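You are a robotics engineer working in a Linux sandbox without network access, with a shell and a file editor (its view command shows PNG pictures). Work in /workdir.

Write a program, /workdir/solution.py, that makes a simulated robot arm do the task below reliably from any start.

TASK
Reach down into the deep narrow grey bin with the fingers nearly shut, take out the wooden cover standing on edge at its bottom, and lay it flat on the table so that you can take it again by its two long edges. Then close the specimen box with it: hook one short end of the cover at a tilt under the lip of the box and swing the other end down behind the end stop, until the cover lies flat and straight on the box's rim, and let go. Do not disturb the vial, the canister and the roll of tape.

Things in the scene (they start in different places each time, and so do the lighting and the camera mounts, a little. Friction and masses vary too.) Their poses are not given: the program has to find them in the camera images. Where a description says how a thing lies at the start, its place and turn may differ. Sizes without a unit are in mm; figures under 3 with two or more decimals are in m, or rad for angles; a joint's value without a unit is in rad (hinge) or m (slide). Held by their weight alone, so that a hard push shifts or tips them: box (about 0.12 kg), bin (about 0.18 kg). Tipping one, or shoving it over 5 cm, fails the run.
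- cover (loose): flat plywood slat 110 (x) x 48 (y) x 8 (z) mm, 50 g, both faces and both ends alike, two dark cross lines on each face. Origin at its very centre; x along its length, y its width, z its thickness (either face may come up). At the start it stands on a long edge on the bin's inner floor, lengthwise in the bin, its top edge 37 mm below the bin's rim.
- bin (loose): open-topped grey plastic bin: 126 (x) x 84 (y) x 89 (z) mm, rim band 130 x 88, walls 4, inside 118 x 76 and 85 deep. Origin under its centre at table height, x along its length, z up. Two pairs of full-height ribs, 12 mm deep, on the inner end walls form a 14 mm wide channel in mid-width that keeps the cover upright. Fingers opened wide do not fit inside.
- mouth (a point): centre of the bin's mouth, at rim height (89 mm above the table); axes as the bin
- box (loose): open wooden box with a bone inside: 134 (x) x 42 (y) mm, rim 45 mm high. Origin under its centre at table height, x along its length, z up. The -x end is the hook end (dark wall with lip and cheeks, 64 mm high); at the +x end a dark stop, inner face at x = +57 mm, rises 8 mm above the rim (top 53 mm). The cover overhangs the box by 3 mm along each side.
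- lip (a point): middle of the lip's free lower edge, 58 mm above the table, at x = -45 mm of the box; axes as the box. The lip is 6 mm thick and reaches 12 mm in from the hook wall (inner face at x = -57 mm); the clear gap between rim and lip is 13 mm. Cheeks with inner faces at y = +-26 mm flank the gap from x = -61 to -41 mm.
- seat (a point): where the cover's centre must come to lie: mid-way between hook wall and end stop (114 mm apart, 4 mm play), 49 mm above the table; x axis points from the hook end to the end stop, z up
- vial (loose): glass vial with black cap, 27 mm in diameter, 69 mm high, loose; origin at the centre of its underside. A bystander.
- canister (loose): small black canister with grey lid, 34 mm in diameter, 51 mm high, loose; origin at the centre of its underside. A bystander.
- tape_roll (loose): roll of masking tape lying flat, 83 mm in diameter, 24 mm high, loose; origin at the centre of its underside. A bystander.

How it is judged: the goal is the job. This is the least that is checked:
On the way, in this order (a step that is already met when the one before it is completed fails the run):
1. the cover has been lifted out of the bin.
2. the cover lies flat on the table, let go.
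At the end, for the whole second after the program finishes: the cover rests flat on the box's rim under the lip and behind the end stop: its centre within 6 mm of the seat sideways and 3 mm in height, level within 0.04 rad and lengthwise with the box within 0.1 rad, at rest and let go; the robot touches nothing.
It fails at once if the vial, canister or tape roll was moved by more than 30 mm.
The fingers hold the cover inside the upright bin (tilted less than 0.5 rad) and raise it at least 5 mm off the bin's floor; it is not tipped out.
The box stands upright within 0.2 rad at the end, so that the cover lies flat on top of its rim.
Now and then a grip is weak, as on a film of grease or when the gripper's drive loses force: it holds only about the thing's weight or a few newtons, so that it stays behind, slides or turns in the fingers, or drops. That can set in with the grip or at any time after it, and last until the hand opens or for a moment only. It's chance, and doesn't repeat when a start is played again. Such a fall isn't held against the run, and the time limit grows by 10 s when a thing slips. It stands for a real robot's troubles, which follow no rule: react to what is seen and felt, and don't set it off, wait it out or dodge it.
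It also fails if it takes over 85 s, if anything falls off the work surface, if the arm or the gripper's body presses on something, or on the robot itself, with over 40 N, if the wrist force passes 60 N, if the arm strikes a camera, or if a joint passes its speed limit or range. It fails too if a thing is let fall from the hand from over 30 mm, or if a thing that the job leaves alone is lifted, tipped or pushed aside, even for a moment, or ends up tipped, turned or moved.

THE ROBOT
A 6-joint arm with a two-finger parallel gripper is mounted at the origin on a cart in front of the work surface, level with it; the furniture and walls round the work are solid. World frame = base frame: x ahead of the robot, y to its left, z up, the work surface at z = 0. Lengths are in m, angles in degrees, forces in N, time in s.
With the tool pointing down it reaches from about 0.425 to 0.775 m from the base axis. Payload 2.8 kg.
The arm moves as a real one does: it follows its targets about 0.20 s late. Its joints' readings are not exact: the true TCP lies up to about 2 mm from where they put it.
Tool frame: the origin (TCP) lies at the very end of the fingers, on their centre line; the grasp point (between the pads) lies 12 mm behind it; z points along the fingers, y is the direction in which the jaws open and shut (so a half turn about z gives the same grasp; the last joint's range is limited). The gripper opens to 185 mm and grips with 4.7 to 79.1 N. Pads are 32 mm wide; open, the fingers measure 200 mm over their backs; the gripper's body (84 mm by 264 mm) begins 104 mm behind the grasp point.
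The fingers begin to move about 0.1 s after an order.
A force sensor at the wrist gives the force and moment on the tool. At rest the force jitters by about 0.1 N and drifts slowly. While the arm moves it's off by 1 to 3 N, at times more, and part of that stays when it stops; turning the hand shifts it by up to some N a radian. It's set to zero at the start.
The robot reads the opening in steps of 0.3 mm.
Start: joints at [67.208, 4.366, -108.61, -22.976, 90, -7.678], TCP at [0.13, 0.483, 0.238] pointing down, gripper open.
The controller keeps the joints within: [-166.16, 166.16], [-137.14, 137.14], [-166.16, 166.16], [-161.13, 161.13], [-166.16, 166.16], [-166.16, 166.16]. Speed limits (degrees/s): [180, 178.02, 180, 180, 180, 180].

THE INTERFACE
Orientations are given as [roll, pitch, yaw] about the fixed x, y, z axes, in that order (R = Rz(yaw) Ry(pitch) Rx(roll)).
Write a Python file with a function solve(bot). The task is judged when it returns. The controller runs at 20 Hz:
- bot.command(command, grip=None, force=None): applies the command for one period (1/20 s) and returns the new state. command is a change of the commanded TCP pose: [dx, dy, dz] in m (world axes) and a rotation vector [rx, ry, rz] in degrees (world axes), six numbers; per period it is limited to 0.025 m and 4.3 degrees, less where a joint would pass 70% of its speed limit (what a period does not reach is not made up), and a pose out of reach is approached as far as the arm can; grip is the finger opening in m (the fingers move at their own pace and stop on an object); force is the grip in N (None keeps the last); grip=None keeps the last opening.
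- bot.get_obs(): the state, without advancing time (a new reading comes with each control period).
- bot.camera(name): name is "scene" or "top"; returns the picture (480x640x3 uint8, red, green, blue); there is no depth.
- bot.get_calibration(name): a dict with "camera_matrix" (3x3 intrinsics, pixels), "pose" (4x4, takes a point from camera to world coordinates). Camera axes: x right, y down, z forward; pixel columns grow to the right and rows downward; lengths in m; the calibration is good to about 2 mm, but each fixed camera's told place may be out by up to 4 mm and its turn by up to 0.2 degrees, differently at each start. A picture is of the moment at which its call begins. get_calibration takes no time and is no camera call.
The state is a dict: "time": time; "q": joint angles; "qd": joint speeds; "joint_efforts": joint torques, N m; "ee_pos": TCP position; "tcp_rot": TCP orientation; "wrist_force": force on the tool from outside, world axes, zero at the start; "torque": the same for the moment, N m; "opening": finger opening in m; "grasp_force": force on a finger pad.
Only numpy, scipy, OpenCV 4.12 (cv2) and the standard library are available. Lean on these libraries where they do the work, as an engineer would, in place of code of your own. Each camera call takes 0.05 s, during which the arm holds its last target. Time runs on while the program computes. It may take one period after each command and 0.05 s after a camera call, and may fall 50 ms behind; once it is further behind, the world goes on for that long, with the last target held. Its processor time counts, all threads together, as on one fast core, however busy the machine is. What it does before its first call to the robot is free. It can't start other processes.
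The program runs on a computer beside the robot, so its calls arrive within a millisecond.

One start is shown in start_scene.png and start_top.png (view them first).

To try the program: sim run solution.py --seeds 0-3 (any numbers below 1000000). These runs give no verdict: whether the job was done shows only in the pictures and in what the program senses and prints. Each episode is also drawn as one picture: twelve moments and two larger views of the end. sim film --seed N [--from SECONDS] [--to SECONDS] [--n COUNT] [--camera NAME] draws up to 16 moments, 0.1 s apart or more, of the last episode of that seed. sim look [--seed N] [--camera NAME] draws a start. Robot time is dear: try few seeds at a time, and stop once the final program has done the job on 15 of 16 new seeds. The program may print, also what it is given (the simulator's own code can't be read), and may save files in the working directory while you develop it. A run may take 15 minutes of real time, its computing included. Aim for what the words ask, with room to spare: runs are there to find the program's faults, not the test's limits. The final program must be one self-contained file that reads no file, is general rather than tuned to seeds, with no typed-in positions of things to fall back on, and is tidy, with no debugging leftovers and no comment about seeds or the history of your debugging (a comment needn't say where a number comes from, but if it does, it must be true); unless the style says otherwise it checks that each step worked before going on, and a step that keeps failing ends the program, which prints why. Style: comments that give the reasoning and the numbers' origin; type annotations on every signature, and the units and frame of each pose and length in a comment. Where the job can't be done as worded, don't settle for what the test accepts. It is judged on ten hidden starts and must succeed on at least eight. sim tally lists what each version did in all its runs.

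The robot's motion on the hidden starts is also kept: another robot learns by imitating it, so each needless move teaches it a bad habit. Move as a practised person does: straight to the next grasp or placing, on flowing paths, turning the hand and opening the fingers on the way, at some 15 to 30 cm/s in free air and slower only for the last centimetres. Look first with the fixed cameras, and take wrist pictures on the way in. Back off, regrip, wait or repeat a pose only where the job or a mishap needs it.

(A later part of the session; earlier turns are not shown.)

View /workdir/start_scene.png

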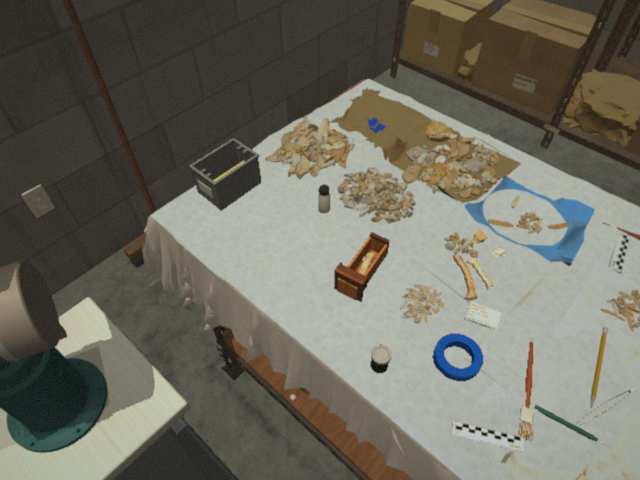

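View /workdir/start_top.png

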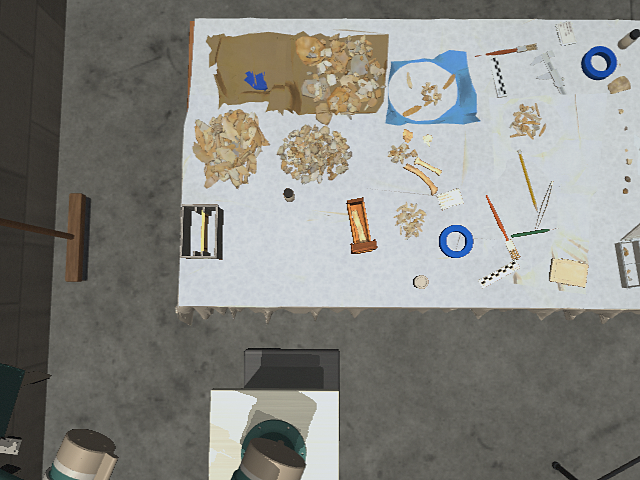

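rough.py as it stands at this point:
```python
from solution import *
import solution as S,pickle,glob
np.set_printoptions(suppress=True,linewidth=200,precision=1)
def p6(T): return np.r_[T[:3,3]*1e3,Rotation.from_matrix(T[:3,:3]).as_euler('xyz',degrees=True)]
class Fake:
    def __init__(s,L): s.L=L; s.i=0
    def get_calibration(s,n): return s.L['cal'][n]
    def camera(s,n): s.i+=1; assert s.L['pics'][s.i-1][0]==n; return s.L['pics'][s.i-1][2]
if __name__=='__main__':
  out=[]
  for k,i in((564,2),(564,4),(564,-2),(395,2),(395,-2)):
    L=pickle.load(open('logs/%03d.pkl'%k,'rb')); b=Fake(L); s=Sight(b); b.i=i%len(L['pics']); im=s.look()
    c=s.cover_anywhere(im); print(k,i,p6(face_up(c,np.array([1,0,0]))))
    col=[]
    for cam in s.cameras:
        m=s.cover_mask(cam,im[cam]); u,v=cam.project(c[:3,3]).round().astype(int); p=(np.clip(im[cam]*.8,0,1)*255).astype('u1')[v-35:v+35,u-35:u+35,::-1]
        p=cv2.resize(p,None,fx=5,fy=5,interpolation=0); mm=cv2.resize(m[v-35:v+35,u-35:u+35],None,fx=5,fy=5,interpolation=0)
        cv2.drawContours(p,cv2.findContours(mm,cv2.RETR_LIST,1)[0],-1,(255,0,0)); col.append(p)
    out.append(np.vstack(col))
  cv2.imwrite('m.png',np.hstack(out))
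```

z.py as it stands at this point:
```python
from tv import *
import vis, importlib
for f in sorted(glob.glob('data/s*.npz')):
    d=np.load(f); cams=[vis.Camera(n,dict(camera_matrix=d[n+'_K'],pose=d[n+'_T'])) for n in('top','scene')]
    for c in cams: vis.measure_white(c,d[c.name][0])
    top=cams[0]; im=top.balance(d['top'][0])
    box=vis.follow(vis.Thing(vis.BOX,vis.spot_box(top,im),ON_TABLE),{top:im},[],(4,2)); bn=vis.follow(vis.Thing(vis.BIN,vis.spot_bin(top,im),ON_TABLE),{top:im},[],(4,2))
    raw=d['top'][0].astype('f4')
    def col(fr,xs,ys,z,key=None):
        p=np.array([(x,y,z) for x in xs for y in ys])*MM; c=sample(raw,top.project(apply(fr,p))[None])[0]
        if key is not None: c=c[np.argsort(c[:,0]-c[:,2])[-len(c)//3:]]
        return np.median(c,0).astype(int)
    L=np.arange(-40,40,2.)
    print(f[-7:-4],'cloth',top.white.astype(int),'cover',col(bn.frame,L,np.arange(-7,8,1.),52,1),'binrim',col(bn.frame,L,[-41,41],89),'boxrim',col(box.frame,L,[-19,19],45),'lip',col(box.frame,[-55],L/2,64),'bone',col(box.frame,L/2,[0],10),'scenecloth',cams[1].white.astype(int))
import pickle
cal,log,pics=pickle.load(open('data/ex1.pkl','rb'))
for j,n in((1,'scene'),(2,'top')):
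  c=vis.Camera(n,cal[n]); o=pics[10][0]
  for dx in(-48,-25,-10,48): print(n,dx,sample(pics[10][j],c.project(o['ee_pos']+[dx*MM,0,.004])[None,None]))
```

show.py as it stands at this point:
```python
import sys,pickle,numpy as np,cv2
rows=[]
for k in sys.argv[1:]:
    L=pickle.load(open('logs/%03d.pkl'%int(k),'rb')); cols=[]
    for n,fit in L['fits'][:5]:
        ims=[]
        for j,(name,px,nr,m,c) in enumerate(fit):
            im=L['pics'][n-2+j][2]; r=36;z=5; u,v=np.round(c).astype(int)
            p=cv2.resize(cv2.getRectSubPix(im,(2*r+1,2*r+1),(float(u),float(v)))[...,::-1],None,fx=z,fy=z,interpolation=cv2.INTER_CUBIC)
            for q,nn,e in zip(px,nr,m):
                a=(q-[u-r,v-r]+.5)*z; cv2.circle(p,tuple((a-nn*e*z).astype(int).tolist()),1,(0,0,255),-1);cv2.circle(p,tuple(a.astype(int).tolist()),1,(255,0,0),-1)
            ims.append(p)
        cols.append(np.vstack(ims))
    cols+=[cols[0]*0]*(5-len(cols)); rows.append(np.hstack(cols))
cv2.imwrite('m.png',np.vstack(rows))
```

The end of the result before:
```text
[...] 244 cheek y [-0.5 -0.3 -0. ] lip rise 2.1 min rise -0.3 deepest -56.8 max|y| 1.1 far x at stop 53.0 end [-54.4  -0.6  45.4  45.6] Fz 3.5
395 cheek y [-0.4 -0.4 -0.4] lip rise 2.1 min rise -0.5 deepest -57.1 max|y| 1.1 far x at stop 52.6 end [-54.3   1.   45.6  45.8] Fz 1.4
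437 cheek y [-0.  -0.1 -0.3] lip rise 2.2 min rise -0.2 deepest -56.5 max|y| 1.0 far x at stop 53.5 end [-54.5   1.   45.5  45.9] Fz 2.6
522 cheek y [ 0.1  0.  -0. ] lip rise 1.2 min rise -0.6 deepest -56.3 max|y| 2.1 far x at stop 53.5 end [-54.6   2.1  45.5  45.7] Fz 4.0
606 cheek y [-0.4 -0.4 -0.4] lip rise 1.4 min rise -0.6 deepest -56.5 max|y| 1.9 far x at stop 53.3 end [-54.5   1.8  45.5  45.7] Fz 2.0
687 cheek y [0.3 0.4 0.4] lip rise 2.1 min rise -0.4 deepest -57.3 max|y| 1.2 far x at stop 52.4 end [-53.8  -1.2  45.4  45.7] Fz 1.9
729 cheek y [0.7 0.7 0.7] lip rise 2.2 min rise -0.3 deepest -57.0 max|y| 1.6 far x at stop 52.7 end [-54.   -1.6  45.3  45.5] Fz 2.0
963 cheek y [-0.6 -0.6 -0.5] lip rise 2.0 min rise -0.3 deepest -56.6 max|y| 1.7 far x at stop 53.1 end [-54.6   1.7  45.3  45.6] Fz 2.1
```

```bash
cd /workdir; sed -i "s/for n,fit in L\['fits'\]\[:5\]/for n,fit in (L['fits'] if len(L['fits'])<6 else L['fits'][1:])[-5:]/" show.py; python3 show.py 437 606
```

View /workdir/m.png

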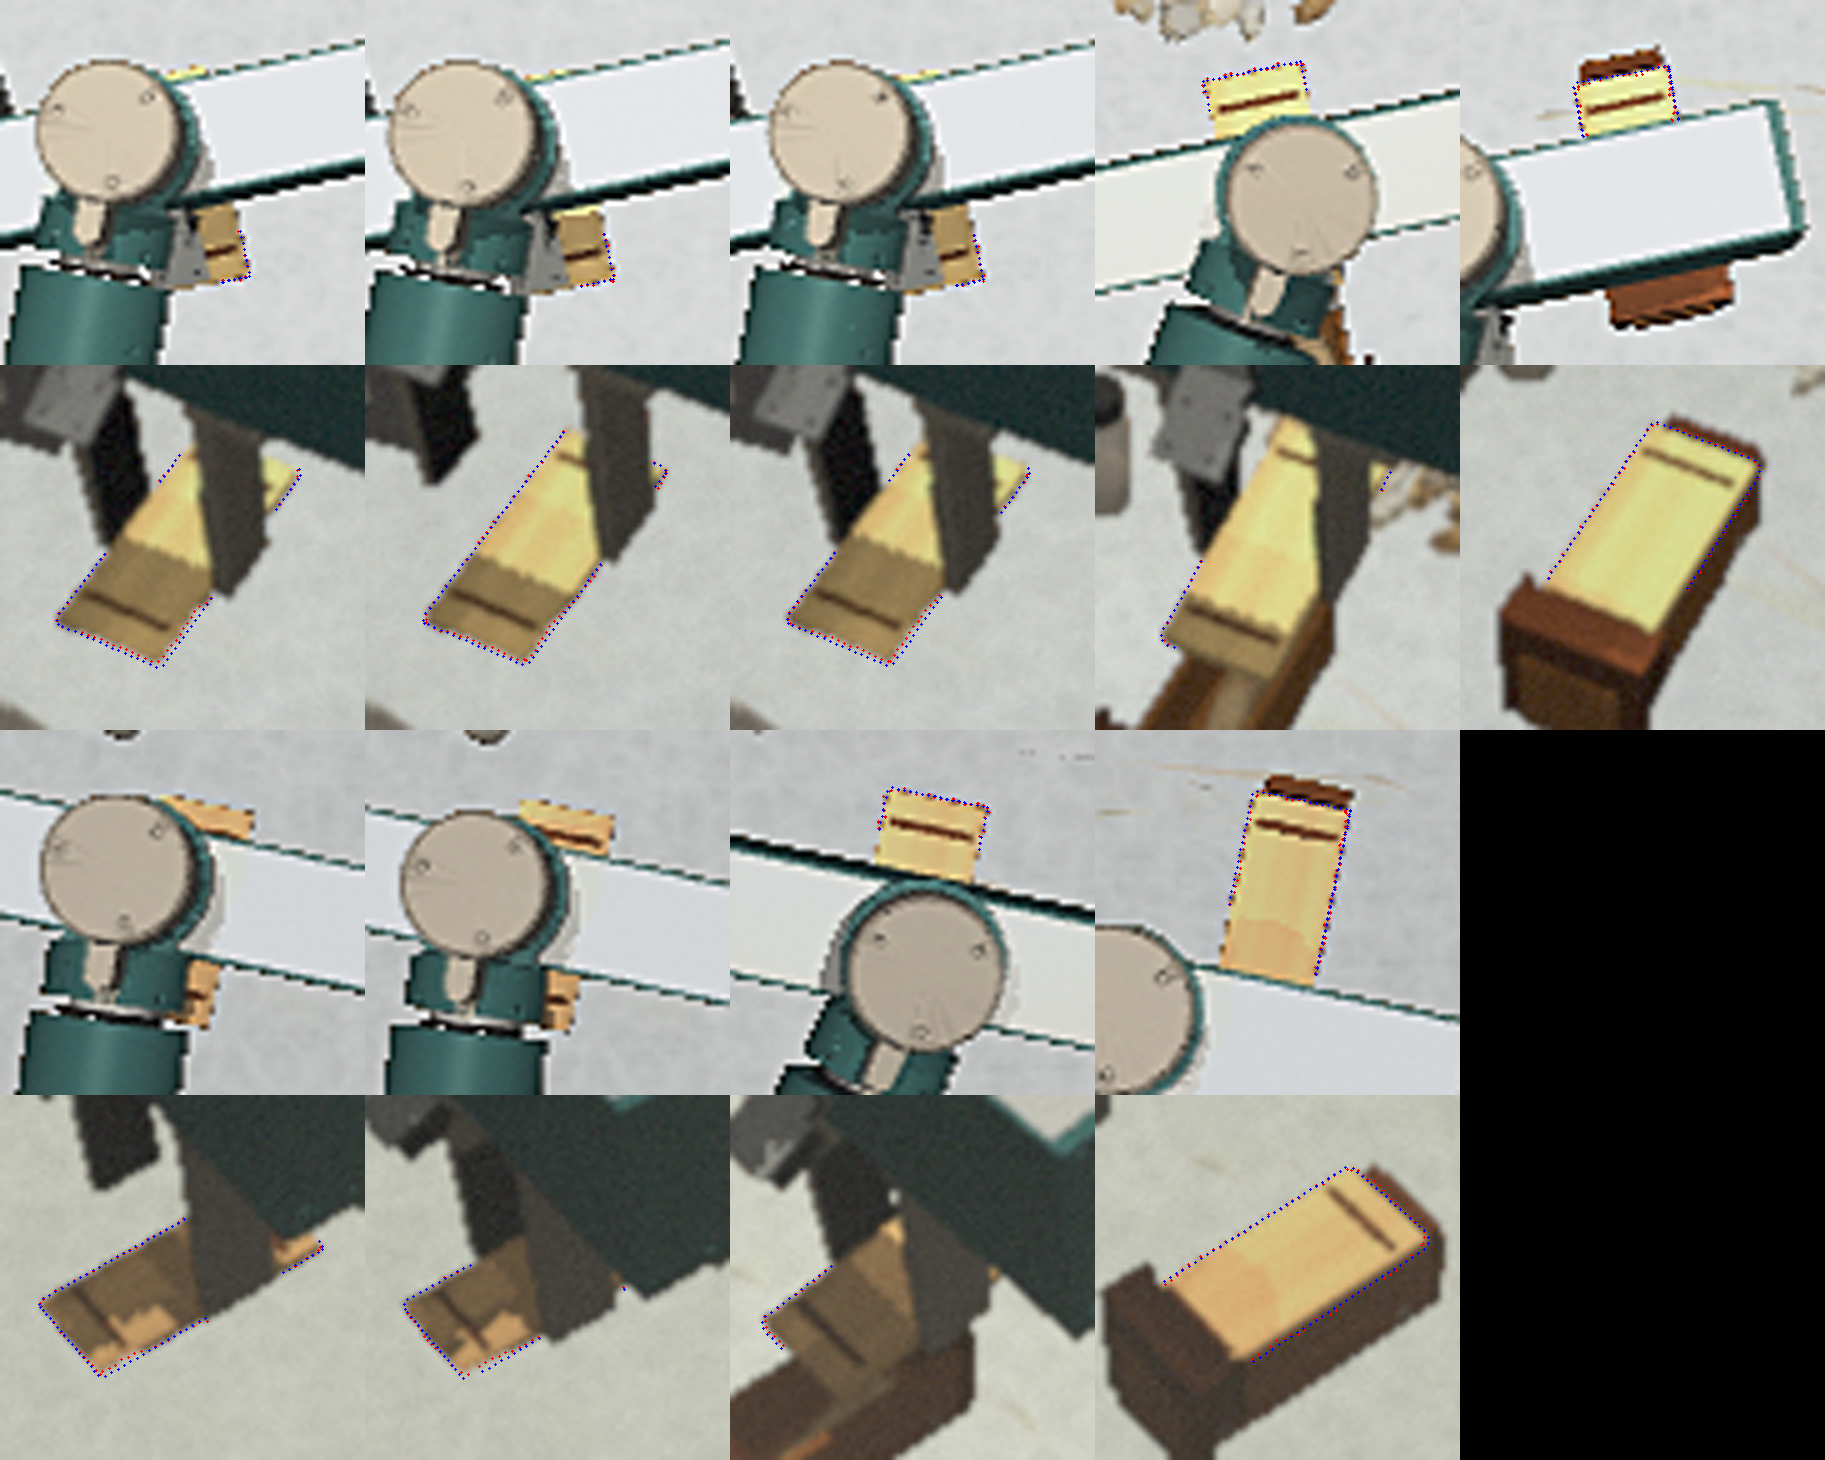

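```bash
cd /workdir; cat > z.py <<'E'
from rough import *
np.set_printoptions(precision=2)
out=[]
for f in sorted(glob.glob('logs/*.pkl')):
    L=pickle.load(open(f,'rb')); b=Fake(L); s=Sight(b); n,fit=L['fits'][-1]; b.i=n-2; im=s.look(); line=f[5:8]; col=[]
    for cam,(name,px,nr,m,c) in zip(s.cameras,fit):
        hull=np.zeros((480,640),'u1'); cv2.fillConvexPoly(hull,cv2.convexHull(px.round().astype('i4')),1); hull=cv2.erode(hull,np.ones((3,3)))>0
        def st(p): r,g,bb=(p*cam.white).T; return np.percentile(g/r,[15,50,85]),np.percentile((g-bb)/np.maximum(r-g,1),[15,50,85])
        bx=np.zeros((480,640),'u1'); cv2.fillConvexPoly(bx,cv2.convexHull(cam.project(apply(s.box.frame,BOX.edges[0])).round().astype('i4')),1)
        p=cam.first[(bx>0)&(cam.first[...,2]<.45)&is_wood(cam,cam.first)]
        a=st(im[cam][hull]); bb=st(p); line+=' | %s cover %.2f %.2f box %.2f %.2f'%(name,a[0][0],a[1][0],bb[0][2],bb[1][2])
        mk=s.cover_mask(cam,im[cam]); u,v=np.round(c).astype(int); p=(np.clip(im[cam]*.8,0,1)*255).astype('u1')[v-33:v+33,u-33:u+33,::-1]
        p=cv2.resize(p,None,fx=3,fy=3,interpolation=0); mm=cv2.resize(mk[v-33:v+33,u-33:u+33],None,fx=3,fy=3,interpolation=0)
        cv2.drawContours(p,cv2.findContours(mm,cv2.RETR_LIST,1)[0],-1,(255,0,0)); col.append(p)
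    print(line); out.append(np.vstack(col))
cv2.imwrite('m.png',np.hstack(out))
E
python3 z.py
```

View /workdir/m.png

```text
172 | top cover 0.82 1.54 box 0.74 1.04 | scene cover 0.81 1.49 box 0.70 1.05
244 | top cover 0.94 4.54 box 0.65 0.90 | scene cover 0.82 1.58 box 0.80 0.91
395 | top cover 0.82 1.41 box 0.67 0.89 | scene cover 0.81 1.46 box 0.74 1.14
437 | top cover 0.85 2.11 box 0.65 0.95 | scene cover 0.91 3.58 box 0.71 1.03
522 | top cover 0.88 2.56 box 0.67 0.88 | scene cover 0.85 2.11 box 0.75 1.14
606 | top cover 0.85 1.84 box 0.67 0.90 | scene cover 0.81 1.35 box 0.85 1.08
687 | top cover 0.81 1.31 box 0.76 0.74 | scene cover 0.80 1.30 box 0.76 0.90
729 | top cover 0.88 2.03 box 0.81 0.83 | scene cover 0.81 1.32 box 0.73 0.97
963 | top cover 0.83 1.26 box 0.74 0.83 | scene cover 0.79 1.13 box 0.71 1.05
```

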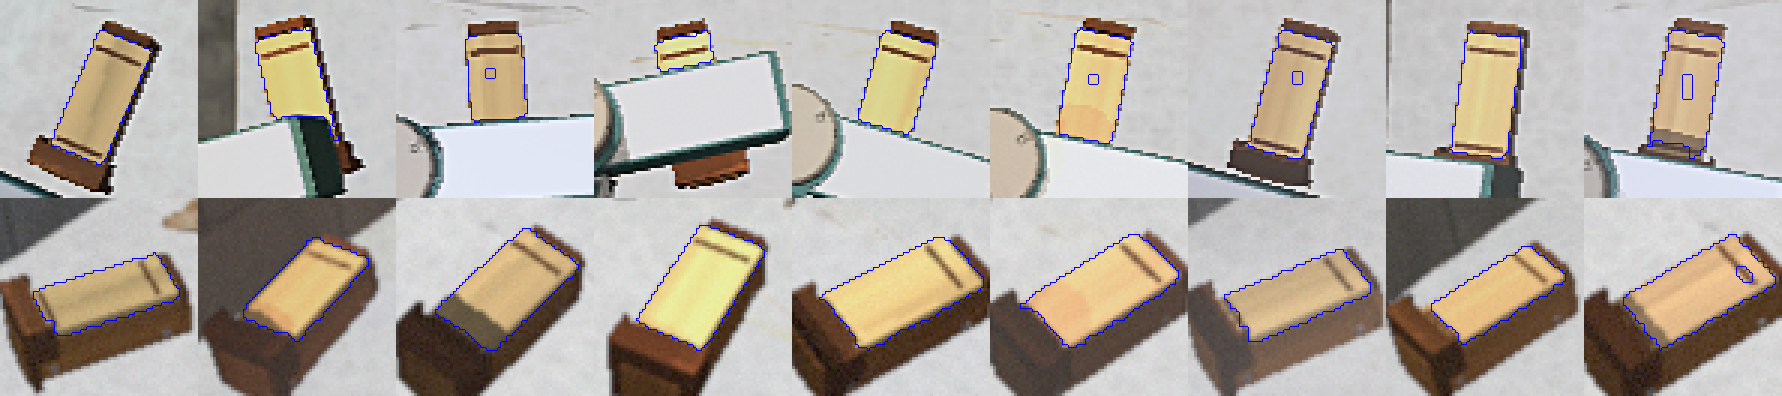

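```bash
cd /workdir; cat > z.py <<'E'
from rough import *
np.set_printoptions(precision=2)
for f in sorted(glob.glob('logs/*.pkl')):
    L=pickle.load(open(f,'rb')); b=Fake(L); s=Sight(b); n,fit=L['fits'][-1]; b.i=n-2; im=s.look(); line=f[5:8]
    for cam,(name,px,nr,m,c) in zip(s.cameras,fit):
        hull=np.zeros((480,640),'u1'); cv2.fillConvexPoly(hull,cv2.convexHull(px.round().astype('i4')),1); hull=cv2.erode(hull,np.ones((3,3)))>0
        H=lambda p,w:(lambda r,g,b:(g-b)/np.maximum(r-b,1e-3))(*(p*w).T)
        rim=apply(s.box.frame,np.array([(x,y,45) for x in range(-35,50,2) for y in(-19,19)])*MM)
        p=sample(cam.first,cam.project(rim)[None])[0]
        line+=' | %s'%name
        for w in(cam.white,1): line+='  rim %s cover %s'%(np.percentile(H(p,w),[50,90]),np.percentile(H(im[cam][hull],w),[20,50]))
    print(line)
E
python3 z.py
```

```text
172 | top  rim [0.47 0.5 ] cover [0.61 0.62]  rim [0.48 0.5 ] cover [0.64 0.65] | scene  rim [0.46 0.49] cover [0.6  0.62]  rim [0.46 0.51] cover [0.63 0.65]
244 | top  rim [0.46 0.51] cover [0.87 0.93]  rim [0.44 0.49] cover [0.8  0.85] | scene  rim [0.44 0.47] cover [0.64 0.71]  rim [0.39 0.42] cover [0.56 0.63]
395 | top  rim [0.45 0.47] cover [0.59 0.62]  rim [0.45 0.47] cover [0.59 0.62] | scene  rim [0.47 0.5 ] cover [0.6  0.62]  rim [0.46 0.5 ] cover [0.59 0.61]
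437 | top  rim [0.48 0.51] cover [0.86 1.03]  rim [0.46 0.5 ] cover [0.83 0.98] | scene  rim [0.46 0.49] cover [0.81 0.96]  rim [0.44 0.48] cover [0.78 0.93]
522 | top  rim [0.45 0.48] cover [0.72 0.87]  rim [0.45 0.48] cover [0.71 0.86] | scene  rim [0.45 0.48] cover [0.68 0.74]  rim [0.41 0.45] cover [0.64 0.7 ]
606 | top  rim [0.45 0.49] cover [0.67 0.73]  rim [0.44 0.49] cover [0.65 0.72] | scene  rim [0.44 0.46] cover [0.58 0.64]  rim [0.39 0.42] cover [0.53 0.59]
687 | top  rim [0.42 0.45] cover [0.57 0.6 ]  rim [0.39 0.43] cover [0.56 0.59] | scene  rim [0.44 0.46] cover [0.57 0.59]  rim [0.39 0.42] cover [0.57 0.6 ]
729 | top  rim [0.46 0.49] cover [0.68 0.72]  rim [0.46 0.49] cover [0.67 0.71] | scene  rim [0.45 0.49] cover [0.58 0.6 ]  rim [0.45 0.49] cover [0.58 0.6 ]
963 | top  rim [0.45 0.46] cover [0.57 0.6 ]  rim [0.41 0.44] cover [0.53 0.57] | scene  rim [0.46 0.48] cover [0.53 0.55]  rim [0.44 0.48] cover [0.52 0.53]
```

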